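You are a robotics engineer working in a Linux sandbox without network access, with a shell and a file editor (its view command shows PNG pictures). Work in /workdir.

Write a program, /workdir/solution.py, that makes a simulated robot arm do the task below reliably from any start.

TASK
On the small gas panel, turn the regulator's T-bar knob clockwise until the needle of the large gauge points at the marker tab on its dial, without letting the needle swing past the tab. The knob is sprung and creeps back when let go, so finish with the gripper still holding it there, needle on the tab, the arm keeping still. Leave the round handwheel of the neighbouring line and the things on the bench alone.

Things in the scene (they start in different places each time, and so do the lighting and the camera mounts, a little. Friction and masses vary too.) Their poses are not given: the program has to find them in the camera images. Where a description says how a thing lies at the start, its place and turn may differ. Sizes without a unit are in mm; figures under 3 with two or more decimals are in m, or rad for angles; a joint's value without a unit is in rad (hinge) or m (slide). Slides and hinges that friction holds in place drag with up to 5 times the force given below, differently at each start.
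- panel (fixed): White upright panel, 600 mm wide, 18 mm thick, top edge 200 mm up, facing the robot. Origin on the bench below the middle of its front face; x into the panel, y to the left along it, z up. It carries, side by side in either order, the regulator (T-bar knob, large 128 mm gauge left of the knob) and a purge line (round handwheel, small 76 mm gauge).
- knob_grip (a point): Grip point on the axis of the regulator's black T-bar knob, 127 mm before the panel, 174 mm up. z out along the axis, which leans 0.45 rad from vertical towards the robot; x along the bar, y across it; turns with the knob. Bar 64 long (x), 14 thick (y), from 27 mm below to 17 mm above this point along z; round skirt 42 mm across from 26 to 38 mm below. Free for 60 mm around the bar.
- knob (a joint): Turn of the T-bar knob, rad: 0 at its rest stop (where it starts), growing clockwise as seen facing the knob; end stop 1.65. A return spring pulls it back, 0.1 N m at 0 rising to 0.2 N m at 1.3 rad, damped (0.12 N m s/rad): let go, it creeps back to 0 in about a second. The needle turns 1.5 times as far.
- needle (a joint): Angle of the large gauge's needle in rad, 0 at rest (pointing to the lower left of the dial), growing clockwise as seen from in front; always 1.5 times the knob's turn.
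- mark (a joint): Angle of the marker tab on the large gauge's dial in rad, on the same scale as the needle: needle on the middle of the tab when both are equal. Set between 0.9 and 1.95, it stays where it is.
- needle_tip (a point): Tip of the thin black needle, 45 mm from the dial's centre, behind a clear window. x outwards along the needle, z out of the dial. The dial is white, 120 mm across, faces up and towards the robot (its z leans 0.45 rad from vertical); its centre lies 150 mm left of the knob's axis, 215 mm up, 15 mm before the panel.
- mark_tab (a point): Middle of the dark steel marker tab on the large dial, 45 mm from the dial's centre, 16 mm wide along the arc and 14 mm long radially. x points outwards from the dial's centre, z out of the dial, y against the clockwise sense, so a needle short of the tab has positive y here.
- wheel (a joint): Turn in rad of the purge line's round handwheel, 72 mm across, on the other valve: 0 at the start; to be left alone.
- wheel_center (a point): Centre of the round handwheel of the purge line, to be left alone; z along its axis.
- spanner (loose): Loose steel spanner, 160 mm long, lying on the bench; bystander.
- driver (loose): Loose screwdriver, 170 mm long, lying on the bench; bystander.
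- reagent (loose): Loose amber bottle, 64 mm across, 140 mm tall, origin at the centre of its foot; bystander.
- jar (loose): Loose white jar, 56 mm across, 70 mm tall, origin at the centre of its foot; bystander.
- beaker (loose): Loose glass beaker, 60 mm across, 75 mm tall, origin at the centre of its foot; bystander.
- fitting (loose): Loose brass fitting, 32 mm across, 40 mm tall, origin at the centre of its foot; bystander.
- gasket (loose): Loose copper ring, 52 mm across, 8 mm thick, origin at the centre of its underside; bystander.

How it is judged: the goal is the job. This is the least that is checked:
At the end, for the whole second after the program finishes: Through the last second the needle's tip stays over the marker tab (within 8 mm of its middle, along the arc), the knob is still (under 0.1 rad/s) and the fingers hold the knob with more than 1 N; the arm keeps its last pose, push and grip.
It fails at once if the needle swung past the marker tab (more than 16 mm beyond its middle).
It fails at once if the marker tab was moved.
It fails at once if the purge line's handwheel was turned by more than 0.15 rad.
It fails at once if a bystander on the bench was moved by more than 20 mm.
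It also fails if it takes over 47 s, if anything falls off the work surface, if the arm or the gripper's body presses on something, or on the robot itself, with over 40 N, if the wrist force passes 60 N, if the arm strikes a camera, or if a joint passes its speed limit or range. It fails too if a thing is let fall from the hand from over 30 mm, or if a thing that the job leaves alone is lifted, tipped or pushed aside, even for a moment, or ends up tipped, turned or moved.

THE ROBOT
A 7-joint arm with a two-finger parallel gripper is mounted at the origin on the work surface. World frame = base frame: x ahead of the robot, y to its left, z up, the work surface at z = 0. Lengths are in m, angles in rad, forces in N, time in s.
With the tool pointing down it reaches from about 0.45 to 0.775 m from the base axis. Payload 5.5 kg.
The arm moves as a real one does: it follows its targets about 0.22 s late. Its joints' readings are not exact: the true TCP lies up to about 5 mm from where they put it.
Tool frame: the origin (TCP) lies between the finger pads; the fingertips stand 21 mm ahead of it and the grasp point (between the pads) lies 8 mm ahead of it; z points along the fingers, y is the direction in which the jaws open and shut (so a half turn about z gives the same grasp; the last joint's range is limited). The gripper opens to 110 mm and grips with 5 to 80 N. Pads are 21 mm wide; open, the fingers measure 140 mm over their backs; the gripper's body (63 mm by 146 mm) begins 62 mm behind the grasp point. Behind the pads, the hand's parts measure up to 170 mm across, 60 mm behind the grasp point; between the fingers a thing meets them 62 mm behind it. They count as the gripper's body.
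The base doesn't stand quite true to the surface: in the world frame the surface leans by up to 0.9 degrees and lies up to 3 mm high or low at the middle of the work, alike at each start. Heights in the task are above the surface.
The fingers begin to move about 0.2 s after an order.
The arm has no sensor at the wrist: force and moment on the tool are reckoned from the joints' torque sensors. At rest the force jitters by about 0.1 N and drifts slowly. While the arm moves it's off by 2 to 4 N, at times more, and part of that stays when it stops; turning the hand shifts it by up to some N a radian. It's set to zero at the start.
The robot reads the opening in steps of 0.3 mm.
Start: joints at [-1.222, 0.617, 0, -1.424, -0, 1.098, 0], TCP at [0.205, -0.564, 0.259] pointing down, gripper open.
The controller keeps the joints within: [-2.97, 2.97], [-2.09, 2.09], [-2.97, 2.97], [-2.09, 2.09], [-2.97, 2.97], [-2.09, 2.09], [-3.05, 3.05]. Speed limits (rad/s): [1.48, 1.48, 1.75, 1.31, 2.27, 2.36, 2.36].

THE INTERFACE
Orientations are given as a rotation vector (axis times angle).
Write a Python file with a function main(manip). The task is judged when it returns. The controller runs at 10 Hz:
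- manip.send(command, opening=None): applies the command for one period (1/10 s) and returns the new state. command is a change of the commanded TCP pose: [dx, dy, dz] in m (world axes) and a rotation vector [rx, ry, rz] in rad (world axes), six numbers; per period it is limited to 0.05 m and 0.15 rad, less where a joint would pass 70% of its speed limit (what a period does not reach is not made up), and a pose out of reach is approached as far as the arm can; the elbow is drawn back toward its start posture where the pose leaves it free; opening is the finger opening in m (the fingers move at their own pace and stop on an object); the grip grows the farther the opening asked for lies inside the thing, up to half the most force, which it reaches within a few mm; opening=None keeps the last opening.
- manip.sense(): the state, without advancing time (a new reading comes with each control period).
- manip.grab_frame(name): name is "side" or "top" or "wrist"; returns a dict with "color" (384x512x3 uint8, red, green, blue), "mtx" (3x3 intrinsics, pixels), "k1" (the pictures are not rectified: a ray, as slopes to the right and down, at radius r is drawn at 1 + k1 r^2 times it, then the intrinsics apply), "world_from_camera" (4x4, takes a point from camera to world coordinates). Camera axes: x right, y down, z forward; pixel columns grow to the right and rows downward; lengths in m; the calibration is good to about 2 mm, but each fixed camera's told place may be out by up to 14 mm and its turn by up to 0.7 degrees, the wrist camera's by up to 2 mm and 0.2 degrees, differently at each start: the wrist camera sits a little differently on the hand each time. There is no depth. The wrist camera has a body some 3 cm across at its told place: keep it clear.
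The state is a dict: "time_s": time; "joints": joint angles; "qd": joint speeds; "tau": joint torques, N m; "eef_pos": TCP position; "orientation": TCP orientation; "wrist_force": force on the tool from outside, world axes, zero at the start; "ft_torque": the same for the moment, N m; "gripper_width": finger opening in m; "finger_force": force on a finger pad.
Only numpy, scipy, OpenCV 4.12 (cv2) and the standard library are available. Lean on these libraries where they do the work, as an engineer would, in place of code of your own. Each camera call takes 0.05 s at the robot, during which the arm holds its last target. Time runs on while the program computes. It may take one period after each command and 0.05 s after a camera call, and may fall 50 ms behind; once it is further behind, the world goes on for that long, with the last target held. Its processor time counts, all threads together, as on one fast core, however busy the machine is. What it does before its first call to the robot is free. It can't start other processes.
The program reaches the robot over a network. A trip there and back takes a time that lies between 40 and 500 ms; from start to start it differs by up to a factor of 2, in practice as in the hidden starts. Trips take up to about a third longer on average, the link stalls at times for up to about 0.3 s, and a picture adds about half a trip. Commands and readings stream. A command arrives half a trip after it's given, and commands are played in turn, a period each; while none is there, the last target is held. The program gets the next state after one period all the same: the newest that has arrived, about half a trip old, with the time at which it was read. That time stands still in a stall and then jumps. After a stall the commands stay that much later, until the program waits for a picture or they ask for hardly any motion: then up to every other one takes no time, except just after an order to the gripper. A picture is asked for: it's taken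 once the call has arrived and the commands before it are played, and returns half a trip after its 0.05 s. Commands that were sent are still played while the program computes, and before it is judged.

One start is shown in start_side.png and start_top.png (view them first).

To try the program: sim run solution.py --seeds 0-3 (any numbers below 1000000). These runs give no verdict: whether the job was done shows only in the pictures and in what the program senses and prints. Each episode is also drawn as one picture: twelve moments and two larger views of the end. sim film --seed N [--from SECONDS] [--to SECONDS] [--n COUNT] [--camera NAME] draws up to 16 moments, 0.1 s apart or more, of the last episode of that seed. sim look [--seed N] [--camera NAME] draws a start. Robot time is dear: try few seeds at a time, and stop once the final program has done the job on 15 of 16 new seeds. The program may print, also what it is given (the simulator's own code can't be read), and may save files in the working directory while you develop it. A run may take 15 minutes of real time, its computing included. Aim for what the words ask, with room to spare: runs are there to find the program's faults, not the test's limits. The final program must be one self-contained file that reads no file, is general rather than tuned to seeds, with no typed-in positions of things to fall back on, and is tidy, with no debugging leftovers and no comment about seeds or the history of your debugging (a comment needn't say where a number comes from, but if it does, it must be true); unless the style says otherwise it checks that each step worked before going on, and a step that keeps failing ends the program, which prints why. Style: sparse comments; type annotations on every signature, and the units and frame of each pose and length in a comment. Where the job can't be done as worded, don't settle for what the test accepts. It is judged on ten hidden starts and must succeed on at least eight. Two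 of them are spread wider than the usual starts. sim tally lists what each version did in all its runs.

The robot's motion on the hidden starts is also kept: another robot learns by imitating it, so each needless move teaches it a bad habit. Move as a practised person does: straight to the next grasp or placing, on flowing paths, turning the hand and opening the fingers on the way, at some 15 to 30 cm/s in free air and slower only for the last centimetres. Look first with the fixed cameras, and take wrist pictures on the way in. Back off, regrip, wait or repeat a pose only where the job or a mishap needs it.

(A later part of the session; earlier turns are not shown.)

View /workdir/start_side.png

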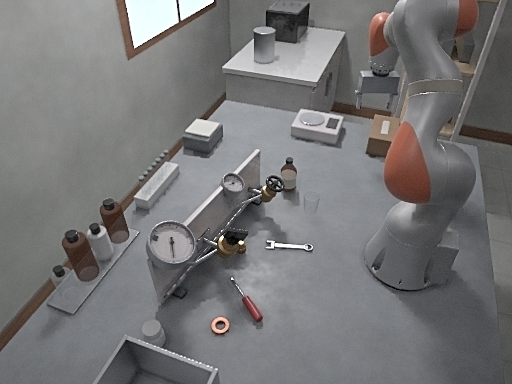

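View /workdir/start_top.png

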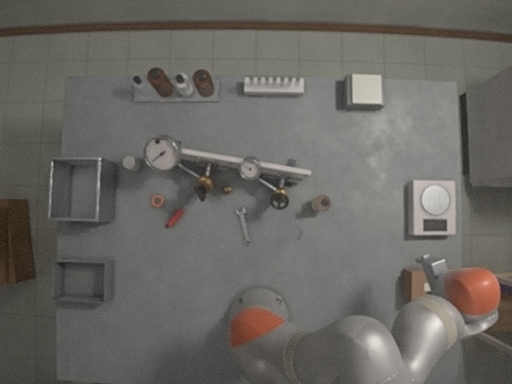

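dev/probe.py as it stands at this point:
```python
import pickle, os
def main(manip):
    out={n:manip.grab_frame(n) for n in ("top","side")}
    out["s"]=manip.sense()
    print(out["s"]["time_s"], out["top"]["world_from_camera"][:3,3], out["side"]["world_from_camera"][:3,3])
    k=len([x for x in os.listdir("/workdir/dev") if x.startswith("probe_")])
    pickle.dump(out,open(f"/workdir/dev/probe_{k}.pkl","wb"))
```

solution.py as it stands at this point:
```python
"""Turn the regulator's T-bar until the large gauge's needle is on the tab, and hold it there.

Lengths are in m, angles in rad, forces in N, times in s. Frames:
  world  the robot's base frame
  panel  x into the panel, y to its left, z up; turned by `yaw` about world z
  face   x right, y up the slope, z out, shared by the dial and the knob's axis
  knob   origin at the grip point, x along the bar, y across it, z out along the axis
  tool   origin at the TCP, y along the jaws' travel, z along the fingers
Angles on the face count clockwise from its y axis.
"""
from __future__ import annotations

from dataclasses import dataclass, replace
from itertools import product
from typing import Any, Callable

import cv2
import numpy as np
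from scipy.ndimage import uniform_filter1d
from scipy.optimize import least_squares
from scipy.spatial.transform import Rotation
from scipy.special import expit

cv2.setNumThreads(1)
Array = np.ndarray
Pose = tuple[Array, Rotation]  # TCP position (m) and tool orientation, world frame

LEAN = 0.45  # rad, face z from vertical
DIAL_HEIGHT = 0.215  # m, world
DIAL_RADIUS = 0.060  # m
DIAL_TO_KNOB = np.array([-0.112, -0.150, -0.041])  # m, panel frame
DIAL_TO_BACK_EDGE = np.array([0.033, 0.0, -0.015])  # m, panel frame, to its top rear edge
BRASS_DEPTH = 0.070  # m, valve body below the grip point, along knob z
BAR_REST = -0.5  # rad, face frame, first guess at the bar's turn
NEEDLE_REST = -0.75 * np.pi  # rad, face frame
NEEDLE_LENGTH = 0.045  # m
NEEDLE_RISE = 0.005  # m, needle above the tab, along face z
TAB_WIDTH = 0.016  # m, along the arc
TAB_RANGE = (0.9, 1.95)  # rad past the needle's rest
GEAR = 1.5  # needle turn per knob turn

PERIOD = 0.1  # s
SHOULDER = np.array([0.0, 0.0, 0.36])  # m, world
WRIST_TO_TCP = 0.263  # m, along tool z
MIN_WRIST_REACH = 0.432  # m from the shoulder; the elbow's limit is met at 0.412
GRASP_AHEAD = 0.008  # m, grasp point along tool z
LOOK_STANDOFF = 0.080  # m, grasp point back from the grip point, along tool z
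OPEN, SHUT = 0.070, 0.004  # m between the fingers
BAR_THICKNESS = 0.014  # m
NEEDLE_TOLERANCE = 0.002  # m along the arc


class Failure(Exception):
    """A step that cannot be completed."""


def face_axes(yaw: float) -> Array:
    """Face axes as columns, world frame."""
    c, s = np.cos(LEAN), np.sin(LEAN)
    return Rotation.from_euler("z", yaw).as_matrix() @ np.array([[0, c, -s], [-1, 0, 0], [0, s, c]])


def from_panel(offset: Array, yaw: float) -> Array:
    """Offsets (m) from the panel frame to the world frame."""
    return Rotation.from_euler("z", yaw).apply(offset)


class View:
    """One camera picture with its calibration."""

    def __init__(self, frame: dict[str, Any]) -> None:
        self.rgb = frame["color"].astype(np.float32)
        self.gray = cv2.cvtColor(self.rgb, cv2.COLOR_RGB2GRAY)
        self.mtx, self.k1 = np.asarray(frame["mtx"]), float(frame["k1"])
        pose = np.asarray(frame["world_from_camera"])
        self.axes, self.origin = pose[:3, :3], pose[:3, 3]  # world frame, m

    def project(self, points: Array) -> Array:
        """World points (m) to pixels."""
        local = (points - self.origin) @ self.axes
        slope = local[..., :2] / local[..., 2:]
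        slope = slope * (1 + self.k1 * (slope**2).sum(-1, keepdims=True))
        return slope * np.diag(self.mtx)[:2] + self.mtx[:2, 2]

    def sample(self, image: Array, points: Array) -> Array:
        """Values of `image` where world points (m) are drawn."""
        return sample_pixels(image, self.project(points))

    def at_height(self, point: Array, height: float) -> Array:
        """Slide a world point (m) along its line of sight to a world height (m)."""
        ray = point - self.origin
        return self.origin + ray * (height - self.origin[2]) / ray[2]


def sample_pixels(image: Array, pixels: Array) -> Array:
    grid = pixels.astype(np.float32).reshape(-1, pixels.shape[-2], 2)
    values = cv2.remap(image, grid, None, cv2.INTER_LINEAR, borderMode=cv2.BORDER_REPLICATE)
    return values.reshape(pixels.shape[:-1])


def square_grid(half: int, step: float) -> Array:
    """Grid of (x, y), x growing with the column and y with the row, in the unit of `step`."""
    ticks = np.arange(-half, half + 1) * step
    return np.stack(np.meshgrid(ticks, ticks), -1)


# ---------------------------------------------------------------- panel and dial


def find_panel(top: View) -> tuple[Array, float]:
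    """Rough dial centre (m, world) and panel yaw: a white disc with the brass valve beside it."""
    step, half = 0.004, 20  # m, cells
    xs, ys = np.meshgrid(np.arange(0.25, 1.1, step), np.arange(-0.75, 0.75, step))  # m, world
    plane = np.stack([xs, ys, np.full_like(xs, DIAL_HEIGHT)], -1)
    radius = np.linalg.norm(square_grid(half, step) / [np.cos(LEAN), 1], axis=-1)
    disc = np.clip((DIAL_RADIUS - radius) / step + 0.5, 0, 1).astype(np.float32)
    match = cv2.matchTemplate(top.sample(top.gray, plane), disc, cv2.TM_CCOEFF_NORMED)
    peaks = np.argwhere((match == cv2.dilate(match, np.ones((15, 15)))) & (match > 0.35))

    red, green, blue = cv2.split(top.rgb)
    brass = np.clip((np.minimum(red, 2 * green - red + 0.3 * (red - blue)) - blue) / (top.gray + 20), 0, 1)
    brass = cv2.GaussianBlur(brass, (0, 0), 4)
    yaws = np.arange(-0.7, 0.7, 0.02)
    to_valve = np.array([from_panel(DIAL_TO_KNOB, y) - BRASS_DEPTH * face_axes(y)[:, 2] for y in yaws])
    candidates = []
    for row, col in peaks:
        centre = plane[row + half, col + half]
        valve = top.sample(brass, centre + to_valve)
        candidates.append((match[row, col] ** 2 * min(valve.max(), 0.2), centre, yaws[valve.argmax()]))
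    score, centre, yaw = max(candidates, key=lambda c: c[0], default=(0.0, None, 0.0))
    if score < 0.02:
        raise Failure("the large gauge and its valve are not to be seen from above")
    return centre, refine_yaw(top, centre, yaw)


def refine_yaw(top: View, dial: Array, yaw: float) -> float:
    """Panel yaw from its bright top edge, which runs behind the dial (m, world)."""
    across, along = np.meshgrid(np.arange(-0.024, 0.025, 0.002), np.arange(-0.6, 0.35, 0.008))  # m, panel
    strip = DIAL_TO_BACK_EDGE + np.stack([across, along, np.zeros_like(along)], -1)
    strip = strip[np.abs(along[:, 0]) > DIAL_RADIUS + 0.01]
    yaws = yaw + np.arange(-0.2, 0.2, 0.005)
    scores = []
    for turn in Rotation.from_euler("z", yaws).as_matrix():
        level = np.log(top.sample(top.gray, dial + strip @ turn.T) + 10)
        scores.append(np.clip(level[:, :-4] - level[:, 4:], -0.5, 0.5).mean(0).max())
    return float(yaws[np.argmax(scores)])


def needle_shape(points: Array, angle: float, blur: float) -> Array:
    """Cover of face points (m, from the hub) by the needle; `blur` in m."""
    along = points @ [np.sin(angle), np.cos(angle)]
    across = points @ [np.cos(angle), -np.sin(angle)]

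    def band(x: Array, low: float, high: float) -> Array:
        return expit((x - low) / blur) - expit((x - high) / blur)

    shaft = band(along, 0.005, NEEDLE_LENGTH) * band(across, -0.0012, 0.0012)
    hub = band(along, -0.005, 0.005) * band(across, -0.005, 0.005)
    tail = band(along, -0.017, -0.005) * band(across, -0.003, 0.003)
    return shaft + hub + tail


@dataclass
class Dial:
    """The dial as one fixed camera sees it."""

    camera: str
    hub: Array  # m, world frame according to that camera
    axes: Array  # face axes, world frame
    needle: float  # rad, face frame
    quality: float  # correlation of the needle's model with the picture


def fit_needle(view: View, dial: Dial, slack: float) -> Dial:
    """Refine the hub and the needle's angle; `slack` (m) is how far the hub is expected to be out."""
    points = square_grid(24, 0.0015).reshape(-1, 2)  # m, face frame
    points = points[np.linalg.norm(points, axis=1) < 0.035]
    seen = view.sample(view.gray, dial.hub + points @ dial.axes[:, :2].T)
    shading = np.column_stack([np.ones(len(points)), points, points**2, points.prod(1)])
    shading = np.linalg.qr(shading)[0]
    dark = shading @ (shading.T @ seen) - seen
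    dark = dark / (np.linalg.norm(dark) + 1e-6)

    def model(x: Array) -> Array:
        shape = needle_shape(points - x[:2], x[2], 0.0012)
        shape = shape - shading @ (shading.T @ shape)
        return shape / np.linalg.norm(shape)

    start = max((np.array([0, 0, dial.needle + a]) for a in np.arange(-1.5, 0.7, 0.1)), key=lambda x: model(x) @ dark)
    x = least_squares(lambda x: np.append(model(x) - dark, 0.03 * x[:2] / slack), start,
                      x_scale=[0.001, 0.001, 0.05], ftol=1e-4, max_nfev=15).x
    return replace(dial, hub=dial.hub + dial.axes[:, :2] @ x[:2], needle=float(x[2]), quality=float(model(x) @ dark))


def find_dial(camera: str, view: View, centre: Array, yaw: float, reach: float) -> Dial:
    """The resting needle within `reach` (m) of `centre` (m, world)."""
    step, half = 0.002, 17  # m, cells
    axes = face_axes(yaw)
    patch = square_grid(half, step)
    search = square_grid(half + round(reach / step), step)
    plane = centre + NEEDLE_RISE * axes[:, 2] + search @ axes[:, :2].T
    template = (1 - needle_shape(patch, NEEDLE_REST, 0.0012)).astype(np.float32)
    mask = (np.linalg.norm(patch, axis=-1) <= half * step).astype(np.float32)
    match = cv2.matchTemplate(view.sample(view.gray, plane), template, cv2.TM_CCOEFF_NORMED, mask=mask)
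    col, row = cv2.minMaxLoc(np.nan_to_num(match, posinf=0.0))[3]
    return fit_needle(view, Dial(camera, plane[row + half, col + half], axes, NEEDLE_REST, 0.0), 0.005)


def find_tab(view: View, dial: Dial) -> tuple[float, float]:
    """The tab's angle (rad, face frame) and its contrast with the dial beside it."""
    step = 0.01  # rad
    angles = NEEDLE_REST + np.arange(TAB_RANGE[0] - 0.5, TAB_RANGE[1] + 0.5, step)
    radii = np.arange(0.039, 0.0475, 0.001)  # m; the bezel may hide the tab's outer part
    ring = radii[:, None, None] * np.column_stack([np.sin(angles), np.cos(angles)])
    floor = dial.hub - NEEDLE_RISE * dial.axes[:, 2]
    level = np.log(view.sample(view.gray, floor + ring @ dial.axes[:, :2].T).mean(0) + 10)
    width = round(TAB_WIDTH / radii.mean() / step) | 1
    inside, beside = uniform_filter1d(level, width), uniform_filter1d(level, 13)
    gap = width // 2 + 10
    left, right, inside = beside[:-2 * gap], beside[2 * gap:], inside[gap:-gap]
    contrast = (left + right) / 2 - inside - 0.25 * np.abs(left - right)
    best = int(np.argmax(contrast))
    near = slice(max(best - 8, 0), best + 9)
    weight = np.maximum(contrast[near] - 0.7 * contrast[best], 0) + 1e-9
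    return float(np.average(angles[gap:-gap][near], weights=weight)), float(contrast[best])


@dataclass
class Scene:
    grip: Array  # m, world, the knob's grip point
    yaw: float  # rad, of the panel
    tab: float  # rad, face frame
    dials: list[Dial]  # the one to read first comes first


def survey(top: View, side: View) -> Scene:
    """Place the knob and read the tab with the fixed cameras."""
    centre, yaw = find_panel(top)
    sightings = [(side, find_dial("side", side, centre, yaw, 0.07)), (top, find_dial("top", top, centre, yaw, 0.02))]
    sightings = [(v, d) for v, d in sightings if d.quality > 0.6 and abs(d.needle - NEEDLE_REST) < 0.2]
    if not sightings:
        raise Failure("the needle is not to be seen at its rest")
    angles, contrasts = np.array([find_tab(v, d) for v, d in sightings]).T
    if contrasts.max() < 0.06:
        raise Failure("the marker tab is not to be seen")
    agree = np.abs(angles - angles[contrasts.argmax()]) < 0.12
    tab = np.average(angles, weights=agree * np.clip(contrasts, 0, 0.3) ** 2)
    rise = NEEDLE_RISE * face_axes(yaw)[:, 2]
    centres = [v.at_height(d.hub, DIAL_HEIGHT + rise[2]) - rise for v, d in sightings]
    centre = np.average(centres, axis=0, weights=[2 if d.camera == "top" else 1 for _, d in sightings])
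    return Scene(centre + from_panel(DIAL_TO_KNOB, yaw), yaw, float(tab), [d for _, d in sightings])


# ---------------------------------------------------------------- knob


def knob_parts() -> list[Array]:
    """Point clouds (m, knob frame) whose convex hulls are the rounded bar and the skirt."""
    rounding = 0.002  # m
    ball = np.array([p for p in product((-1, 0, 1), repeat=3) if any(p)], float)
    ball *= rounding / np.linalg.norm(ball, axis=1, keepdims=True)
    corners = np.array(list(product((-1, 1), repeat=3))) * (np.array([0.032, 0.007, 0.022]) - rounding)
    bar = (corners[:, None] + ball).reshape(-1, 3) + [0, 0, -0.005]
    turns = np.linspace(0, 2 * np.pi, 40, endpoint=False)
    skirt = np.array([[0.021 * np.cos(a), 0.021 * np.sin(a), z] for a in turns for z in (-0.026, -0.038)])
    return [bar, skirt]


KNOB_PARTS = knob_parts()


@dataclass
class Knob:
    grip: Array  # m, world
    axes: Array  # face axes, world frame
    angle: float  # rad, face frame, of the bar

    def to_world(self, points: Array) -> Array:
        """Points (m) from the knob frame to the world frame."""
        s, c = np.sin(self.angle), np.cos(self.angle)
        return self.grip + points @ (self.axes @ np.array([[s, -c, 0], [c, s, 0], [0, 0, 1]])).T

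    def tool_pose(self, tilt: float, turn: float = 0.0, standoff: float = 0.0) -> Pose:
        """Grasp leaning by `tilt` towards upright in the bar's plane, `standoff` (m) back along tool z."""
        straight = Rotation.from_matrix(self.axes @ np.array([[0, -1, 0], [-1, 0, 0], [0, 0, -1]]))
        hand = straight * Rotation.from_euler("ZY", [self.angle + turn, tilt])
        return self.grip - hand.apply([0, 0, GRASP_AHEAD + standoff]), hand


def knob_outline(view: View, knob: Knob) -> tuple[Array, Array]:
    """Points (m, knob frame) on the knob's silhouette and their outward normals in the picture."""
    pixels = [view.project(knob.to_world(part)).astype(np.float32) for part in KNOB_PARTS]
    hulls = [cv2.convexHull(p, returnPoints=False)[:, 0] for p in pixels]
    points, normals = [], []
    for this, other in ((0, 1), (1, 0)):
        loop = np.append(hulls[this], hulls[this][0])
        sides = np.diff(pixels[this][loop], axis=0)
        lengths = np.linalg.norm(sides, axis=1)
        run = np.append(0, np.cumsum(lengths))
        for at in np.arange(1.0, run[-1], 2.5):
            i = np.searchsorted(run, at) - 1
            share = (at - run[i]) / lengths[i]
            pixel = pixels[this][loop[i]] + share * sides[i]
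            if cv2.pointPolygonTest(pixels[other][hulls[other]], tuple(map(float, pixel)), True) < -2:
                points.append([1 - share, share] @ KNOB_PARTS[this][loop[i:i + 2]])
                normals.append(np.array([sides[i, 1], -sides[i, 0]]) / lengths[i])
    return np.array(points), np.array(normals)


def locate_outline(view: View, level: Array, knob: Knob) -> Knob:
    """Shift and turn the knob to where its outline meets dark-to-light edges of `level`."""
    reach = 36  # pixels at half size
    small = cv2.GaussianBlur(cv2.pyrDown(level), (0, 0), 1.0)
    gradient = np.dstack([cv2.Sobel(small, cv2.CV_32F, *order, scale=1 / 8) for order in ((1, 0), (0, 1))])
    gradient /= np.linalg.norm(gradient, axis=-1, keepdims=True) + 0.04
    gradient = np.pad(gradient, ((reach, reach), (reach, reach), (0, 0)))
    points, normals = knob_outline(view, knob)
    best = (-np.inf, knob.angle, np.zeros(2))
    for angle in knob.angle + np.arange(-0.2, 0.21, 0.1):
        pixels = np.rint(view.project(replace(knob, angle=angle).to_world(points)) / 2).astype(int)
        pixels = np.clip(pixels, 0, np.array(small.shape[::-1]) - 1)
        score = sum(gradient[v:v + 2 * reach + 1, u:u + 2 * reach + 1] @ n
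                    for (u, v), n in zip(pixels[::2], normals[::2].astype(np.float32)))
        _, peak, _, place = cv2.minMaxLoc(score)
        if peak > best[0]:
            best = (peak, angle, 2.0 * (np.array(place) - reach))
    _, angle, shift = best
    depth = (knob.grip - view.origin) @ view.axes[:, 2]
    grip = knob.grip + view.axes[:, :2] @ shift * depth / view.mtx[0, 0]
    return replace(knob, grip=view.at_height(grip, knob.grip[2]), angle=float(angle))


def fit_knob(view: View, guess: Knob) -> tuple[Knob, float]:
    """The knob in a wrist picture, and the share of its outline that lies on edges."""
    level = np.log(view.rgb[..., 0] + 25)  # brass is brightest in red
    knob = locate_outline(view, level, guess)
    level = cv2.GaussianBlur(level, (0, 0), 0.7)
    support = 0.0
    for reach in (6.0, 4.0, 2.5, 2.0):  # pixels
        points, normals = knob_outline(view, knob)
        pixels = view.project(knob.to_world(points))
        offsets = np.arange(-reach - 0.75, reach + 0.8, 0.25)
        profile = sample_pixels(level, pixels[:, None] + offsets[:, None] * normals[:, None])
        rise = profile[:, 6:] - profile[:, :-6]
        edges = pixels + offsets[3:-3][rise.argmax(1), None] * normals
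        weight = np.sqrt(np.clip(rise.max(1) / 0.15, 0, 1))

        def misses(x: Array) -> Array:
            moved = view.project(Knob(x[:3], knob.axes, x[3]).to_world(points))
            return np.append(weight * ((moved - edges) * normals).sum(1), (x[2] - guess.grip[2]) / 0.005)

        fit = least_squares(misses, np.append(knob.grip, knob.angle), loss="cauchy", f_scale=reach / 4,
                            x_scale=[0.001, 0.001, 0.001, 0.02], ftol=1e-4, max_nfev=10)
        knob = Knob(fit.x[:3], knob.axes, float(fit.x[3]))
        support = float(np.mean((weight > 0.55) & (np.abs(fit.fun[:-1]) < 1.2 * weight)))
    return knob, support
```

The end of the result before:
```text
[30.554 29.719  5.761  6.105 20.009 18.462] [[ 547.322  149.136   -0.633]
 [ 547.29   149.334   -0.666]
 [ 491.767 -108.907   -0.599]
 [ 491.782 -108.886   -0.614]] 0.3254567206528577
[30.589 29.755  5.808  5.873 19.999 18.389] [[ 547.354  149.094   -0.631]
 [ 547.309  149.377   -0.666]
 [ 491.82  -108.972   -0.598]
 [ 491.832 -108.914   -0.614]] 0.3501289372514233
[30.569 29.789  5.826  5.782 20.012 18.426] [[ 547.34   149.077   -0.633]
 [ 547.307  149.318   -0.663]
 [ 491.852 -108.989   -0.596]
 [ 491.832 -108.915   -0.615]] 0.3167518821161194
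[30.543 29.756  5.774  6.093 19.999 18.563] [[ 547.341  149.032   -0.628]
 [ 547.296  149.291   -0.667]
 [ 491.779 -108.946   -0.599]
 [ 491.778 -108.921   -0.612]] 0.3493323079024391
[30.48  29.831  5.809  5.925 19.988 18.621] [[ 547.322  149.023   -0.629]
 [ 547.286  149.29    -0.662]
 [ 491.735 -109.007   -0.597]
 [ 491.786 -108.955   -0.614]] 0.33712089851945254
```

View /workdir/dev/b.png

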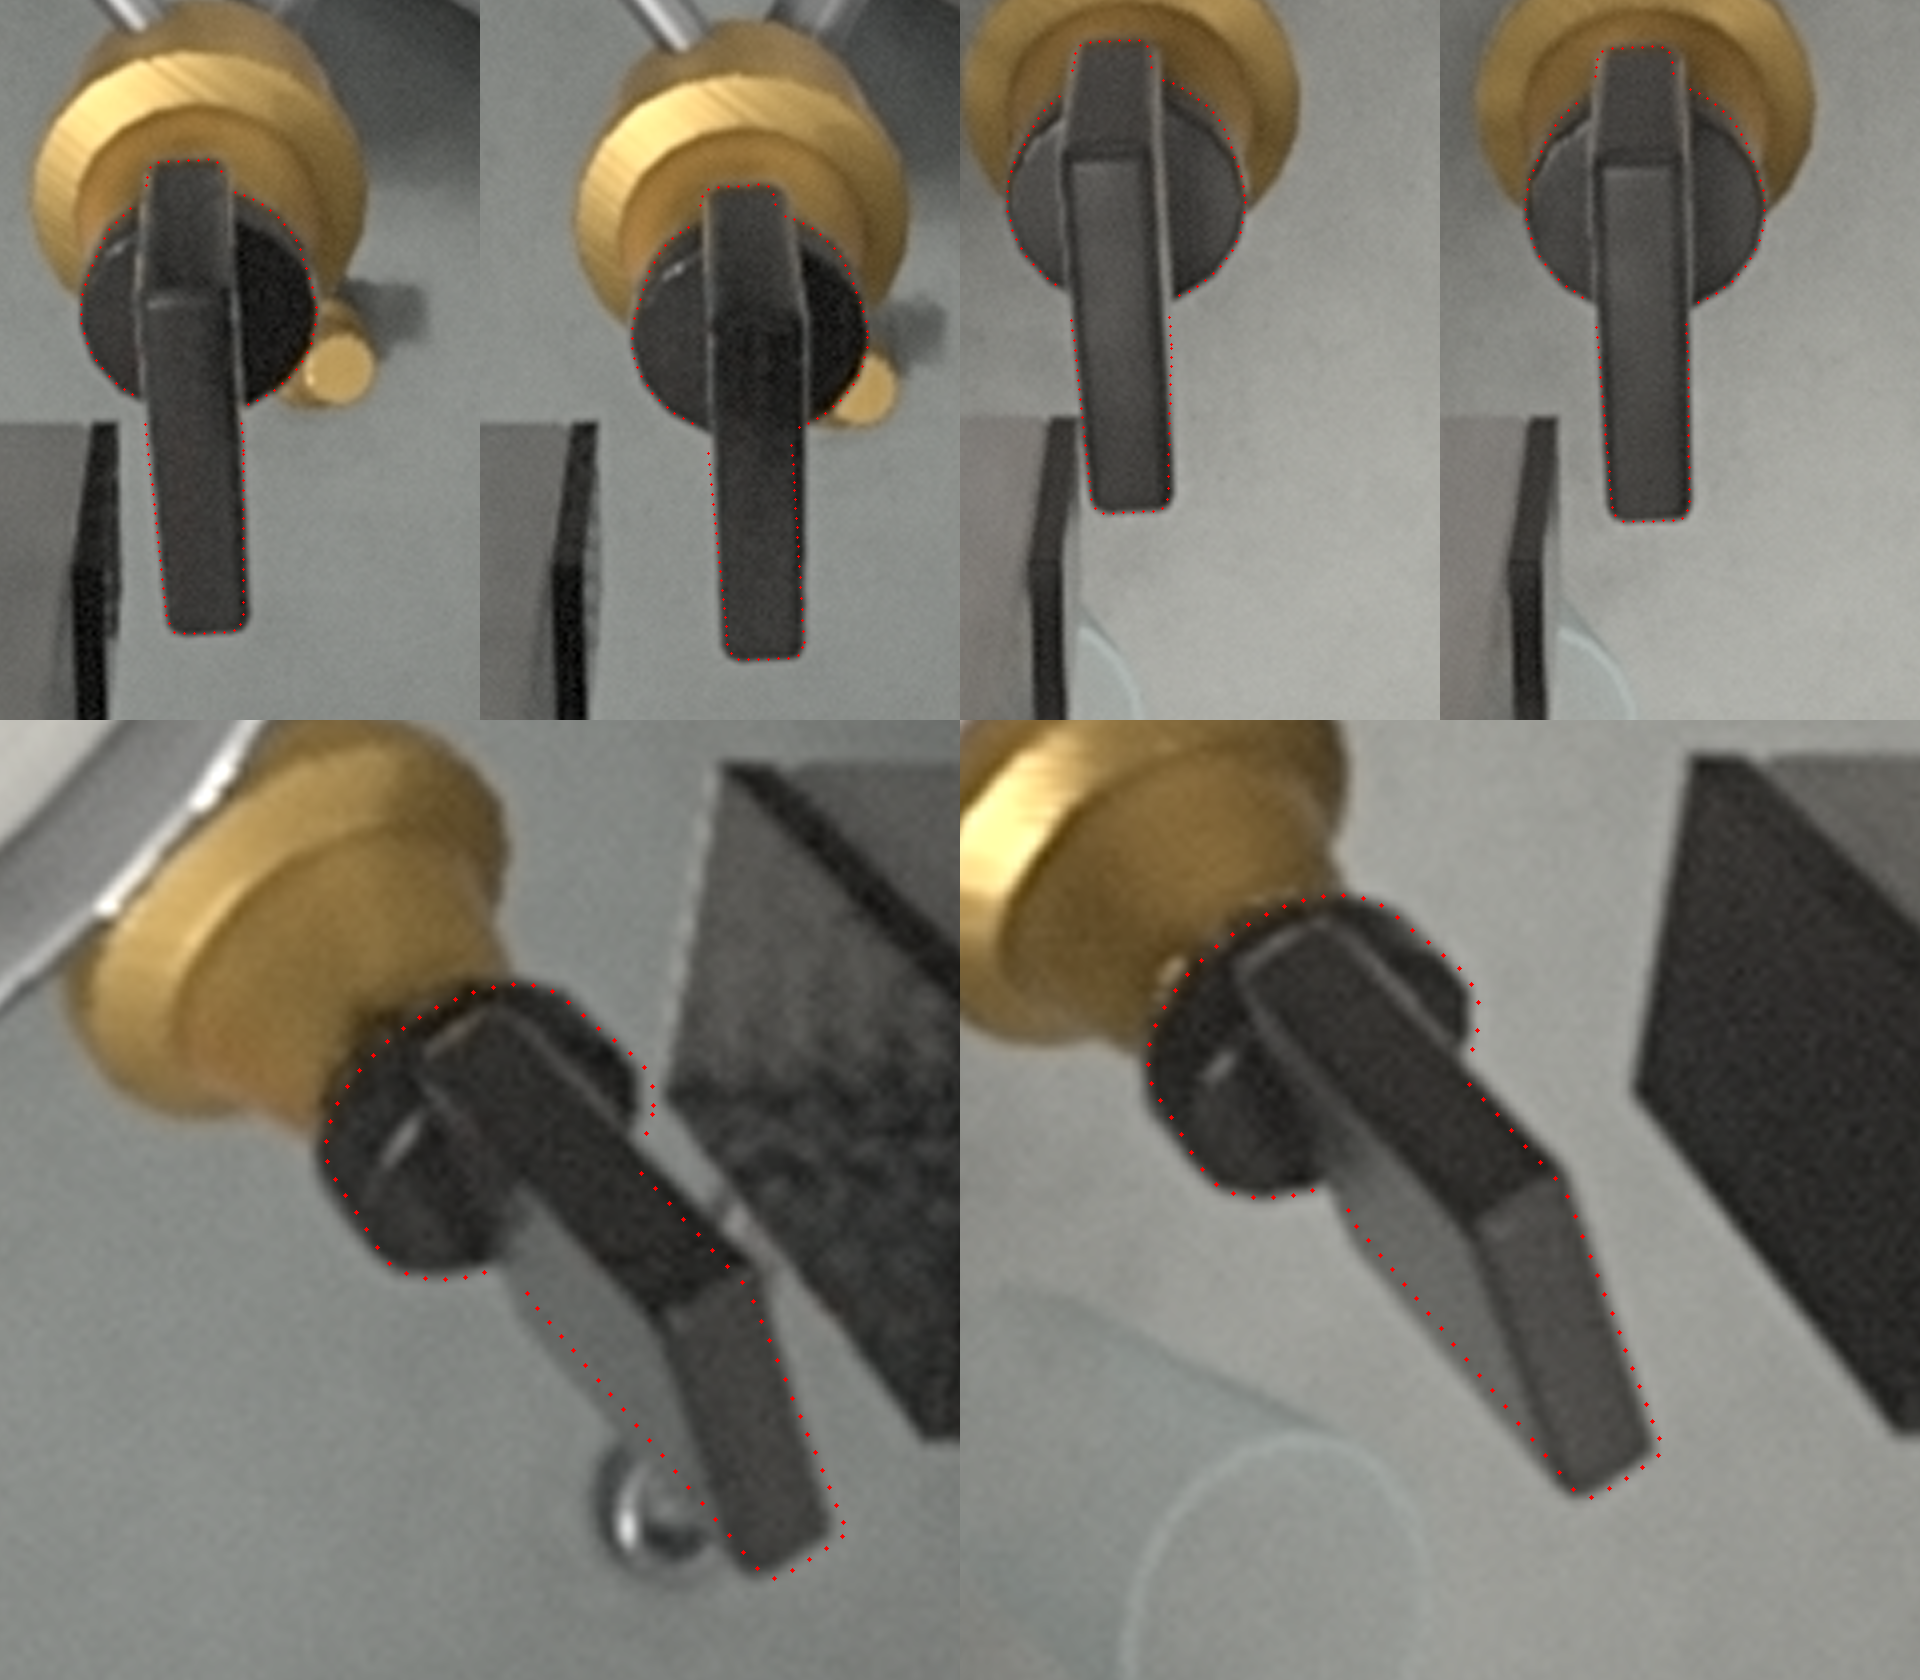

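```bash
cd /workdir; python3 - <<'E'
s=open('solution.py').read()
s=s.replace("BAR_REST = -0.5 ","BAR_REST = -0.6 ")
s=s.replace('''"""Point clouds (m, knob frame) whose convex hulls are the rounded bar and the skirt."""''','''"""Point clouds (m, knob frame) whose convex hulls are the bar and the skirt as they are seen."""''')
s=s.replace("np.array([0.032, 0.007, 0.022])","np.array([0.0304, 0.006, 0.022])")
s=s.replace("[[0.021 * np.cos(a), 0.021 * np.sin(a), z] for a in turns for z in (-0.026, -0.038)]","[[r * np.cos(a), r * np.sin(a), z] for a in turns for r, z in ((0.02, -0.026), (0.0187, -0.038))]")
a=s.index("        def misses(x");b=s.index("        support = float(")
s=s[:a]+'''        def misses(x: Array) -> Array:
            moved = view.project(posed(x).to_world(points))
            return np.concatenate([weight * ((moved - edges) * normals).sum(1), (x - expected) / spread])

        fit = least_squares(misses, x, loss="soft_l1", f_scale=reach / 4, x_scale=spread, ftol=1e-4, max_nfev=10)
        x, knob = fit.x, posed(fit.x)
        support = float(np.mean((weight > 0.55) & (np.abs(fit.fun[:len(weight)]) < 1.2 * weight)))
    return knob, support
'''
s=s.replace('''    support = 0.0
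    for reach''','''
    def posed(x: Array) -> Knob:
        """Grip point (m, world), bar angle and the axis's lean about face x and y (rad)."""
        return Knob(x[:3], guess.axes @ cv2.Rodrigues(np.append(x[4:], 0.0))[0], float(x[3]))

    expected = np.append(guess.grip, [guess.angle, 0, 0])
    spread = np.array([0.05, 0.05, 0.002, 0.1, 0.004, 0.008])
    x = np.append(knob.grip, [knob.angle, 0, 0])
    support = 0.0
    for reach''')
s+='''

# ---------------------------------------------------------------- arm


def progress(duration: float, ramp: float) -> Array:
    """Share of a move done after each period, with smooth ramps of `ramp` s at both ends."""
    count = max(int(np.ceil(duration / PERIOD)), 2)
    times = (np.arange(count) + 0.5) * PERIOD
    speed = np.sin(np.pi / 2 * np.clip(np.minimum(times, times[::-1]) / ramp, 0, 1)) ** 2
    return np.cumsum(speed) / speed.sum()


def blend(start: Rotation, end: Rotation, share: float) -> Rotation:
    return (end * start.inv()) ** share * start


def upright_tilt(poses_at: Callable[[float], list[Pose]]) -> float:
    """Least tilt that keeps the wrist bent and the elbow off its limit in all the poses."""
    for tilt in np.arange(0.15, 0.76, 0.025):
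        wrists = [position - hand.apply([0, 0, WRIST_TO_TCP]) for position, hand in poses_at(tilt)]
        if np.linalg.norm(wrists - SHOULDER, axis=1).min() > MIN_WRIST_REACH:
            break
    return float(tilt)


class Arm:
    """Keeps track of the commanded TCP pose (m, world) and streams poses to the controller."""

    def __init__(self, manip: Any) -> None:
        self.manip = manip
        self.state = manip.sense()
        self.position = np.array(self.state["eef_pos"], float)
        self.hand = Rotation.from_rotvec(self.state["orientation"])

    def look(self, camera: str) -> View:
        return View(self.manip.grab_frame(camera))

    def step(self, pose: Pose, opening: float | None = None) -> None:
        position, hand = pose
        command = np.append(position - self.position, (hand * self.hand.inv()).as_rotvec())
        self.state = self.manip.send(command, opening=opening)
        self.position, self.hand = position, hand

    def hold(self, opening: float | None = None) -> None:
        self.step((self.position, self.hand), opening)

    def follow(self, path: Array, hand: Rotation, speed: float, ramp: float, opening: float | None = None) -> None:
        """Run along a dense path (m, world) at up to `speed` (m/s), turning to `hand` on the way."""
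        run = np.append(0, np.cumsum(np.linalg.norm(np.diff(path, axis=0), axis=1)))
        start = self.hand
        turning = (hand * start.inv()).magnitude() / 0.8
        for share in progress(max(run[-1] / speed, turning) + ramp, ramp):
            position = np.array([np.interp(share * run[-1], run, axis) for axis in path.T])
            self.step((position, blend(start, hand, share)), opening)

    def swing_to(self, pose: Pose, opening: float) -> None:
        """Arc round the base, over the panel's fittings."""
        share = np.linspace(0, 1, 100)[:, None]
        ends = np.array([[np.hypot(x, y), np.arctan2(y, x), z] for x, y, z in (self.position, pose[0])])
        radius, bearing, height = (ends[0] + share * (ends[1] - ends[0])).T
        height = height + 0.04 * np.sin(np.pi * share[:, 0] ** 1.5) ** 0.8  # m
        self.follow(np.column_stack([radius * np.cos(bearing), radius * np.sin(bearing), height]),
                    pose[1], 0.29, 0.6, opening)

    def reach_to(self, pose: Pose) -> None:
        """Curve into a pose along its tool z."""
        share = np.linspace(0, 1, 30)[:, None]
        via = pose[0] - pose[1].apply([0, 0, 0.6 * np.linalg.norm(pose[0] - self.position)])
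        self.follow((1 - share) ** 2 * self.position + 2 * share * (1 - share) * via + share**2 * pose[0],
                    pose[1], 0.15, 0.5)


def main(manip: Any) -> None:
    arm = Arm(manip)
    scene = survey(arm.look("top"), arm.look("side"))
    guess = Knob(scene.grip, face_axes(scene.yaw), BAR_REST)
    tilt = upright_tilt(lambda t: [guess.tool_pose(t, 0, LOOK_STANDOFF)])
    arm.swing_to(guess.tool_pose(tilt, 0, LOOK_STANDOFF), OPEN)
    knob, support = fit_knob(arm.look("wrist"), guess)
    turn = (scene.tab - NEEDLE_REST) / GEAR
    tilt2 = upright_tilt(lambda t: [knob.tool_pose(t, a) for a in (0, turn / 2, turn)])
    print(guess.grip, knob.grip, knob.angle, support, tilt, tilt2, turn)
    arm.reach_to(knob.tool_pose(tilt2))
    for _ in range(15):
        arm.hold(SHUT)
    for share in progress(turn / 0.7 + 0.5, 0.5):
        arm.step(knob.tool_pose(tilt2, share * turn))
    for _ in range(5):
        arm.hold()
    for d in scene.dials:
        r = fit_needle(arm.look(d.camera), replace(d, needle=scene.tab), 0.001)
        print(d.camera, r.needle - scene.tab, r.quality, r.hub - d.hub)
    p, h = arm.position, arm.hand
    for ax in np.eye(3):
        for sg in (1, 0):
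            for _ in range(7):
                arm.step((p + h.apply(ax * 0.001 * sg), h))
'''
open('solution.py','w').write(s)
E
cat > dev/wrap.txt <<'E'

_main=main
def main(manip):
    import pickle,os
    class P:
        log=[];frames=[]
        def sense(s): return manip.sense()
        def send(s,c,opening=None):
            r=manip.send(c,opening=opening); s.log.append((np.array(c),opening,r)); return r
        def grab_frame(s,n):
            f=manip.grab_frame(n); s.frames.append((n,len(s.log),f)); return f
    p=P(); s0=manip.sense()
    try: _main(p)
    finally:
        k=len([x for x in os.listdir("/workdir/dev") if x.startswith("run_")]); print('log',k)
        pickle.dump(dict(log=p.log,frames=p.frames,s0=s0),open(f"/workdir/dev/run_{k}.pkl","wb"))
E
cat > dev/show.py <<'E'
import pickle,sys,numpy as np
from scipy.spatial.transform import Rotation as R
np.set_printoptions(precision=2,suppress=True,linewidth=220)
d=pickle.load(open(f'dev/run_{sys.argv[1]}.pkl','rb')); p=d['s0']['eef_pos'].copy(); h=R.from_rotvec(d['s0']['orientation'])
st=int(sys.argv[2]) if len(sys.argv)>2 else 0
for i,(c,o,s) in enumerate(d['log']):
    for n,j,f in d['frames']:
        if j==i: print('--',n)
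    p+=c[:3];h=R.from_rotvec(c[3:])*h; hr=R.from_rotvec(s['orientation'])
    if i>=st: print(i,'%.2f'%s['time_s'],'v%.0f'%(np.linalg.norm(c[:3])*1e4),'e',h.inv().apply(s['eef_pos']-p)*1000,(h.inv()*hr).as_rotvec()*1000//1,'F',hr.inv().apply(s['wrist_force']).round(1),'M',hr.inv().apply(s['ft_torque']),'w%.1f f%.0f'%(s['gripper_width']*1000,s['finger_force']),s['joints'][[3,5,6]])
E
OMP_NUM_THREADS=1 python3 dev/t4.py | tail -6; cat solution.py dev/wrap.txt > dev/try.py; sim run dev/try.py --seeds 0; python3 dev/show.py 0 30
```

```text
0 t0.06 [0.551 0.157 0.174] yaw -0.210 tab 0.898 [('side', 0.97, -0.008, array([0.897, 0.911])), ('top', 0.96, 0.007, array([0.899, 0.221]))]
[546.945 148.379 172.083] -0.6143685016906668 0.9732142857142857 0.029001830999999978
[546.8   147.942 171.492] -0.59751923782184 0.9652173913043478 0.027008674999999815
1 t0.06 [ 0.494 -0.115  0.174] yaw -0.040 tab 1.831 [('side', 0.95, 0.024, array([1.842, 1.159])), ('top', 0.92, -0.006, array([1.794, 0.165]))]
[ 491.496 -109.692  171.251] -0.5814006733540483 0.911504424778761 0.0307788320000002
[ 491.568 -109.45   171.382] -0.6063870344789994 0.9122807017543859 0.03107740599999964
seed 0: ran (15.26 s)
  peaks (forces smoothed over 0.04 s; joint_speed as a share of its limit): {'wrist_N': 54.32, 'joint_speed': 0.38}
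  printed:
    [0.55102503 0.15709753 0.174     ] [0.54672109 0.14811291 0.17160275] -0.627806452368281 0.8839285714285714 0.15 0.15 0.5983906612233197
    side -0.03404204196813643 0.9722179679521794 [-4.12315315e-05  4.94822683e-04 -6.93070015e-05]
    top -0.04324169317025195 0.9499974223774197 [ 0.00045999 -0.00102483  0.00032052]
    log 0
seed 0 drawn, picture: /workdir/pics/film_11_0.png
1 run
-- top
-- side
30 3.54 v287 e [  11.17 -117.87    8.26] [ -2.  50. 210.] F [ 6.3 -1.5  0.8] M [-0.04  1.44  0.29] w70.1 f0 [-1.7   0.86  0.26]
31 3.66 v282 e [   9.77 -112.83    6.54] [ -2.  48. 201.] F [ 6.1 -2.6  1.8] M [0.08 1.38 0.26] w70.1 f0 [-1.72  0.85  0.28]
32 3.76 v245 e [   8.63 -108.8     4.92] [ -2.  46. 193.] F [ 6.3 -1.7  1.4] M [-0.06  1.43  0.29] w70.1 f0 [-1.73  0.84  0.3 ]
33 3.87 v181 e [  6.13 -96.07   2.91] [ -2.  41. 170.] F [ 6.9 -2.3  0.9] M [0.07 1.54 0.3 ] w70.1 f0 [-1.74  0.84  0.33]
34 3.93 v106 e [  4.62 -87.93   1.2 ] [ -2.  37. 156.] F [ 7.4 -0.8  0.7] M [-0.12  1.59  0.33] w70.1 f0 [-1.75  0.83  0.34]
35 4.07 v42 e [  1.14 -57.29  -0.5 ] [ -1.  24. 101.] F [ 7.   0.2 -0. ] M [-0.31  1.57  0.33] w70.1 f0 [-1.76  0.82  0.37]
36 4.16 v5 e [ -0.03 -37.82  -0.86] [-1. 16. 67.] F [ 6.8 -0.1  0.5] M [-0.29  1.49  0.28] w70.1 f0 [-1.77  0.81  0.39]
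-- wrist
37 4.56 v3 e [-0.16 -2.29 -0.43] [-1.  1.  4.] F [ 7.5 -1.1  1.5] M [-0.19  1.62  0.33] w70.1 f0 [-1.78  0.79  0.41]
38 4.66 v29 e [-0.8  -0.43 -3.1 ] [0. 0. 3.] F [ 7.9 -1.4  1.2] M [-0.17  1.68  0.34] w70.1 f0 [-1.78  0.79  0.41]
39 4.77 v69 e [-2.26  1.4  -9.61] [1. 1. 4.] F [ 8.  -1.3  1.2] M [-0.18  1.67  0.34] w70.1 f0 [-1.78  0.79  0.41]
40 4.86 v110 e [ -4.07   3.11 -19.56] [3. 2. 7.] F [ 8.  -1.3  0.8] M [-0.17  1.68  0.35] w70.1 f0 [-1.78  0.78  0.4 ]
41 4.95 v135 e [ -5.42   4.28 -30.62] [ 5.  4. 11.] F [ 7.8 -0.9  1. ] M [-0.23  1.68  0.35] w70.1 f0 [-1.79  0.78  0.4 ]
42 5.07 v139 e [ -5.62   4.43 -38.76] [ 6.  5. 14.] F [ 7.9 -1.3  0.3] M [-0.19  1.67  0.35] w70.1 f0 [-1.79  0.76  0.39]
43 5.14 v136 e [ -5.45   4.22 -46.4 ] [ 7.  6. 17.] F [ 8.3 -1.3  0.6] M [-0.17  1.73  0.37] w70.1 f0 [-1.8   0.74  0.39]
44 5.26 v110 e [ -4.05   3.05 -45.24] [ 7.  6. 16.] F [ 8.4 -2.  -0.2] M [-0.04  1.76  0.35] w70.1 f0 [-1.8   0.71  0.39]
45 5.35 v69 e [ -2.92   2.09 -41.09] [ 6.  5. 15.] F [ 7.8 -1.   0.2] M [-0.2   1.7   0.37] w70.1 f0 [-1.81  0.69  0.38]
46 5.46 v29 e [ -1.75   1.16 -30.46] [ 5.  4. 11.] F [ 8.3 -1.8  0.7] M [-0.08  1.7   0.34] w70.1 f0 [-1.81  0.65  0.38]
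47 5.57 v3 e [ -0.92   0.58 -18.79] [3. 2. 7.] F [ 8.1 -1.7  1.4] M [-0.13  1.69  0.33] w70.1 f0 [-1.82  0.63  0.37]
48 5.66 v0 e [ -0.49   0.32 -11.1 ] [1. 1. 4.] F [ 8.  -1.4  1.6] M [-0.15  1.73  0.36] w70.1 f0 [-1.82  0.61  0.37]
49 5.77 v0 e [-0.17  0.15 -5.25] [0. 1. 2.] F [ 7.9 -1.5  1.5] M [-0.13  1.68  0.35] w70.1 f0 [-1.82  0.59  0.36]
50 5.86 v0 e [-0.06  0.09 -2.63] [0. 0. 1.] F [ 7.5 -1.1  1.2] M [-0.18  1.65  0.34] w70.1 f0 [-1.82  0.59  0.36]
51 5.96 v0 e [-0.01  0.05 -1.2 ] [0. 0. 0.] F [ 7.8 -1.3  1.3] M [-0.11  1.64  0.34] w63.1 f0 [-1.82  0.58  0.36]
52 6.06 v0 e [ 0.01  0.03 -0.54] [0. 0. 0.] F [ 7.6 -1.3  0.9] M [-0.17  1.64  0.34] w27.9 f0 [-1.82  0.58  0.35]
53 6.16 v0 e [-0.03  0.5  -0.34] [-1. -1.  0.] F [10.7  4.9 -8.6] M [-1.63  2.2   0.87] w13.9 f40 [-1.82  0.58  0.35]
54 6.22 v0 e [-0.04  0.49 -0.32] [-1. -1.  0.] F [ 11.7   5.3 -11.2] M [-1.58  2.34  0.88] w13.9 f40 [-1.82  0.58  0.34]
55 6.37 v0 e [-0.05  0.49 -0.29] [-1. -1.  0.] F [ 12.5   5.2 -14.1] M [-1.58  2.51  0.89] w13.9 f40 [-1.82  0.57  0.34]
56 6.45 v0 e [-0.05  0.48 -0.28] [-1. -1.  0.] F [ 12.7   5.2 -14.6] M [-1.57  2.53  0.89] w13.9 f40 [-1.82  0.57  0.33]
57 6.55 v0 e [-0.05  0.48 -0.28] [-1. -1.  0.] F [ 12.7   5.1 -14.9] M [-1.55  2.56  0.88] w13.9 f40 [-1.82  0.57  0.33]
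58 6.67 v0 e [-0.05  0.47 -0.27] [-1. -1. -1.] F [ 12.8   5.  -14.9] M [-1.55  2.55  0.89] w13.9 f40 [-1.82  0.57  0.33]
59 6.75 v0 e [-0.05  0.47 -0.27] [-1. -1.  0.] F [ 12.4   5.1 -15.1] M [-1.54  2.56  0.88] w13.9 f40 [-1.82  0.57  0.32]
60 6.87 v0 e [-0.05  0.47 -0.27] [-1. -1.  0.] F [ 12.7   5.1 -14.8] M [-1.53  2.54  0.87] w13.9 f40 [-1.82  0.57  0.32]
61 6.96 v0 e [-0.05  0.46 -0.27] [-1. -1.  0.] F [ 12.7   5.1 -14.7] M [-1.52  2.54  0.89] w13.9 f40 [-1.82  0.57  0.31]
62 7.06 v0 e [-0.05  0.46 -0.27] [-1. -1.  0.] F [ 12.5   4.9 -14.6] M [-1.52  2.54  0.87] w13.9 f40 [-1.82  0.57  0.31]
63 7.14 v0 e [-0.05  0.45 -0.27] [-1. -1. -2.] F [ 12.5   4.8 -14.7] M [-1.5   2.54  0.88] w13.9 f40 [-1.82  0.57  0.31]
64 7.26 v0 e [-0.04  0.47 -0.26] [  1.  -1. -16.] F [ 12.7   4.8 -14.7] M [-1.49  2.52  0.87] w13.9 f40 [-1.82  0.57  0.3 ]
65 7.34 v0 e [-0.02  0.51 -0.26] [  6.  -1. -48.] F [ 12.6   4.7 -14.4] M [-1.48  2.52  0.87] w13.9 f40 [-1.82  0.57  0.3 ]
66 7.45 v1 e [ 0.01  0.57 -0.25] [ 14.  -1. -98.] F [ 12.4   4.4 -14.5] M [-1.41  2.53  0.77] w13.9 f40 [-1.82  0.56  0.3 ]
67 7.56 v1 e [ 0.07  0.62 -0.25] [  22.    0. -152.] F [ 12.7   4.4 -14.3] M [-1.33  2.65  0.21] w13.9 f40 [-1.82  0.56  0.3 ]
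68 7.67 v1 e [ 0.13  0.68 -0.23] [  28.    0. -192.] F [ 11.8   4.4 -14.1] M [-1.23  2.5   0.13] w13.9 f40 [-1.82  0.56  0.31]
69 7.77 v1 e [ 0.18  0.72 -0.22] [  32.    0. -219.] F [ 11.2   4.3 -14. ] M [-1.18  2.42  0.1 ] w13.9 f40 [-1.82  0.56  0.33]
70 7.84 v1 e [ 0.23  0.76 -0.21] [  36.    0. -247.] F [ 11.1   4.2 -14.2] M [-1.1   2.41  0.08] w13.9 f40 [-1.82  0.55  0.35]
71 7.96 v1 e [ 0.28  0.77 -0.2 ] [  36.    0. -245.] F [ 11.4   4.1 -13.8] M [-0.98  2.44  0.09] w13.9 f40 [-1.82  0.55  0.39]
72 8.05 v1 e [ 0.32  0.78 -0.19] [  37.    0. -252.] F [ 10.5   4.5 -13.9] M [-0.89  2.34  0.04] w13.9 f40 [-1.82  0.54  0.42]
73 8.16 v1 e [ 0.36  0.77 -0.19] [  34.    0. -235.] F [ 10.5   4.3 -13.5] M [-0.79  2.34  0.03] w13.9 f40 [-1.82  0.54  0.46]
74 8.26 v0 e [ 0.36  0.75 -0.19] [  29.    0. -203.] F [ 10.7   4.  -13.9] M [-0.59  2.43  0.03] w13.9 f40 [-1.82  0.53  0.5 ]
75 8.35 v0 e [ 0.36  0.72 -0.19] [  23.    0. -159.] F [ 11.1   3.5 -14.3] M [-0.42  2.46  0.03] w13.9 f40 [-1.82  0.52  0.53]
76 8.46 v0 e [ 0.34  0.67 -0.19] [  14.    0. -100.] F [ 11.3   4.1 -13.7] M [-0.38  2.48  0.03] w13.9 f40 [-1.83  0.51  0.57]
77 8.55 v0 e [ 0.33  0.63 -0.2 ] [  8.   0. -61.] F [ 11.6   4.5 -13.1] M [-0.43  2.49  0.06] w13.9 f40 [-1.83  0.51  0.59]
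78 8.67 v0 e [ 0.31  0.61 -0.2 ] [  3.   0. -29.] F [ 12.    4.3 -12.7] M [-0.37  2.56  0.08] w13.9 f40 [-1.83  0.51  0.61]
79 8.72 v0 e [ 0.31  0.6  -0.2 ] [  2.   0. -19.] F [ 11.9   4.5 -12.7] M [-0.37  2.53  0.06] w13.9 f40 [-1.83  0.5   0.61]
80 8.85 v0 e [ 0.3   0.59 -0.2 ] [ 0.  0. -8.] F [ 12.    4.6 -12.5] M [-0.38  2.56  0.08] w13.9 f40 [-1.83  0.5   0.62]
81 8.96 v0 e [ 0.3   0.59 -0.2 ] [-1.  0. -4.] F [ 11.9   4.5 -12.6] M [-0.34  2.57  0.08] w13.9 f40 [-1.83  0.5   0.62]
-- side
-- top
82 9.68 v10 e [-0.71  0.57 -0.2 ] [-1.  0. -1.] F [ 12.    4.2 -12.6] M [-0.28  2.56  0.09] w13.9 f40 [-1.83  0.5   0.63]
83 9.77 v0 e [-0.7   0.57 -0.2 ] [-1.  0. -1.] F [ 12.2   4.2 -12.8] M [-0.27  2.54  0.09] w13.9 f40 [-1.83  0.5   0.63]
84 9.88 v0 e [-0.6   0.57 -0.21] [-1. -1. -1.] F [ 8.3  3.7 -9.5] M [-0.19  1.8   0.1 ] w13.9 f40 [-1.83  0.5   0.63]
85 9.97 v0 e [-0.52  0.57 -0.22] [-1. -1. -1.] F [ 5.4  3.7 -7.1] M [-0.15  1.24  0.09] w13.9 f40 [-1.83  0.5   0.63]
86 10.07 v0 e [-0.47  0.57 -0.23] [-2. -1. -1.] F [ 3.6  3.6 -5.7] M [-0.14  0.89  0.1 ] w13.9 f40 [-1.83  0.5   0.63]
87 10.19 v0 e [-0.44  0.56 -0.23] [-2. -2. -1.] F [ 2.3  4.  -4.7] M [-0.15  0.68  0.09] w13.9 f40 [-1.83  0.5   0.63]
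88 10.28 v0 e [-0.43  0.56 -0.23] [-2. -2. -1.] F [ 2.   4.  -4.3] M [-0.15  0.62  0.09] w13.9 f40 [-1.83  0.5   0.63]
89 10.37 v10 e [ 0.58  0.56 -0.23] [-2. -2. -1.] F [ 2.1  3.8 -4.3] M [-0.13  0.58  0.1 ] w13.9 f40 [-1.83  0.5   0.63]
90 10.49 v0 e [ 0.58  0.56 -0.23] [-2. -2. -1.] F [ 2.   3.6 -4. ] M [-0.13  0.57  0.09] w13.9 f40 [-1.83  0.5   0.63]
91 10.58 v0 e [ 0.51  0.49 -0.22] [-2. -2. -1.] F [ 3.5  3.3 -5.2] M [-0.06  0.9   0.08] w13.9 f40 [-1.83  0.5   0.63]
92 10.66 v0 e [ 0.44  0.48 -0.21] [-1. -1. -1.] F [ 6.4  3.1 -8.2] M [-0.04  1.49  0.1 ] w13.9 f40 [-1.83  0.5   0.63]
93 10.78 v0 e [ 0.35  0.49 -0.2 ] [-1. -1. -1.] F [  9.7   3.1 -11.2] M [-0.05  2.09  0.1 ] w13.9 f40 [-1.83  0.5   0.63]
94 10.88 v0 e [ 0.32  0.5  -0.19] [-1.  0. -1.] F [ 10.8   3.3 -12.3] M [-0.08  2.31  0.1 ] w13.9 f40 [-1.83  0.5   0.63]
95 10.98 v0 e [ 0.28  0.51 -0.19] [-1.  0. -1.] F [ 10.9   3.5 -12. ] M [-0.12  2.35  0.11] w13.9 f40 [-1.83  0.5   0.63]
96 11.09 v10 e [ 0.27 -0.48 -0.2 ] [-1.  0. -1.] F [ 11.3   3.6 -12.5] M [-0.12  2.42  0.09] w13.9 f40 [-1.83  0.5   0.63]
97 11.18 v0 e [ 0.27 -0.48 -0.19] [-1.  0. -1.] F [ 11.4   3.5 -12.4] M [-0.12  2.43  0.1 ] w13.9 f40 [-1.83  0.5   0.63]
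98 11.29 v0 e [ 0.3  -0.36 -0.2 ] [-1.  0. -1.] F [ 11.9   1.7 -13.7] M [0.24 2.49 0.12] w13.9 f40 [-1.83  0.5   0.63]
99 11.37 v0 e [ 0.3  -0.29 -0.19] [-1.  0. -1.] F [ 12.   -1.1 -15.6] M [0.82 2.48 0.1 ] w13.9 f40 [-1.83  0.5   0.63]
100 11.48 v0 e [ 0.29 -0.21 -0.18] [ 0.  0. -1.] F [ 11.9  -3.6 -16.8] M [1.32 2.46 0.11] w13.9 f40 [-1.83  0.5   0.63]
101 11.57 v0 e [ 0.28 -0.18 -0.18] [ 0.  0. -1.] F [ 11.7  -4.4 -17.3] M [1.49 2.44 0.12] w13.9 f40 [-1.83  0.5   0.63]
102 11.68 v0 e [ 0.28 -0.16 -0.18] [ 0.  0. -1.] F [ 11.6  -4.9 -17.8] M [1.59 2.42 0.13] w13.9 f40 [-1.83  0.5   0.63]
103 11.78 v10 e [ 0.28  0.85 -0.18] [ 0.  0. -1.] F [ 11.5  -5.3 -17.7] M [1.64 2.41 0.13] w13.9 f40 [-1.83  0.5   0.63]
104 11.89 v0 e [ 0.28  0.85 -0.18] [ 0.  0. -1.] F [ 11.4  -5.5 -17.7] M [1.66 2.41 0.13] w13.9 f40 [-1.83  0.5   0.63]
105 11.97 v0 e [ 0.25  0.75 -0.17] [ 0.  0. -1.] F [ 11.7  -4.4 -17.1] M [1.47 2.38 0.11] w13.9 f40 [-1.83  0.5   0.63]
106 12.07 v0 e [ 0.26  0.64 -0.18] [ 0.  0. -1.] F [ 11.7  -0.7 -14.9] M [0.73 2.44 0.14] w13.9 f40 [-1.83  0.5   0.63]
107 12.18 v0 e [ 0.26  0.58 -0.19] [-1.  0. -1.] F [ 11.6   1.2 -13.6] M [0.29 2.45 0.12] w13.9 f40 [-1.83  0.5   0.63]
108 12.28 v0 e [ 0.26  0.54 -0.19] [-1.  0. -1.] F [ 11.6   2.5 -12.9] M [0.06 2.47 0.11] w13.9 f40 [-1.83  0.5   0.63]
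109 12.38 v0 e [ 0.26  0.53 -0.19] [-1.  0. -1.] F [ 11.7   3.3 -12.7] M [-0.05  2.46  0.13] w13.9 f40 [-1.83  0.5   0.63]
110 12.49 v10 e [ 0.27  0.52 -1.19] [-1.  0. -1.] F [ 11.5   3.4 -12.8] M [-0.1   2.47  0.11] w13.9 f40 [-1.83  0.5   0.63]
111 12.57 v0 e [ 0.27  0.52 -1.19] [-1.  0. -1.] F [ 11.7   3.5 -12.3] M [-0.11  2.46  0.11] w13.9 f40 [-1.83  0.5   0.63]
112 12.67 v0 e [ 0.26  0.52 -1.14] [-1.  0. -1.] F [ 12.9   2.7 -18.3] M [0.01 2.65 0.1 ] w13.9 f40 [-1.83  0.5   0.63]
113 12.78 v0 e [ 0.24  0.55 -0.98] [-1.  0. -1.] F [ 16.6   0.8 -35.9] M [0.34 3.42 0.12] w13.9 f40 [-1.83  0.5   0.63]
114 12.88 v0 e [ 0.23  0.58 -0.9 ] [-1.  0. -1.] F [ 18.6  -0.1 -44.6] M [0.59 3.74 0.11] w13.9 f40 [-1.83  0.5   0.63]
115 12.97 v0 e [ 0.21  0.59 -0.86] [-1.  0. -1.] F [ 19.6  -0.9 -49.2] M [0.76 3.96 0.1 ] w13.9 f40 [-1.83  0.5   0.63]
116 13.08 v0 e [ 0.21  0.6  -0.83] [-1.  0. -1.] F [ 20.   -1.1 -51.3] M [0.74 4.04 0.1 ] w13.9 f40 [-1.83  0.5   0.63]
117 13.18 v10 e [0.21 0.6  0.17] [-1.  0. -1.] F [ 20.3  -1.2 -52.1] M [0.78 4.08 0.11] w13.9 f40 [-1.83  0.5   0.63]
118 13.28 v0 e [0.21 0.6  0.18] [-1.  0. -1.] F [ 20.4  -1.5 -52.7] M [0.79 4.11 0.1 ] w13.9 f40 [-1.83  0.5   0.63]
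119 13.38 v0 e [0.24 0.61 0.1 ] [-1.  0. -1.] F [ 19.   -0.3 -44.4] M [0.59 3.88 0.09] w13.9 f40 [-1.83  0.5   0.63]
120 13.49 v0 e [ 0.3   0.61 -0.04] [-1.  0. -1.] F [ 16.4   2.1 -28.4] M [0.09 3.36 0.1 ] w13.9 f40 [-1.83  0.5   0.63]
121 13.59 v0 e [ 0.31  0.59 -0.12] [-1.  0. -1.] F [ 14.3   3.3 -19.8] M [-0.15  3.    0.08] w13.9 f40 [-1.83  0.5   0.63]
122 13.66 v0 e [ 0.32  0.58 -0.14] [-1.  0. -1.] F [ 13.3   3.7 -16.6] M [-0.23  2.86  0.09] w13.9 f40 [-1.83  0.5   0.63]
123 13.77 v0 e [ 0.31  0.59 -0.16] [-1.  0. -1.] F [ 12.7   4.3 -13.8] M [-0.37  2.68  0.08] w13.9 f40 [-1.83  0.5   0.63]
```

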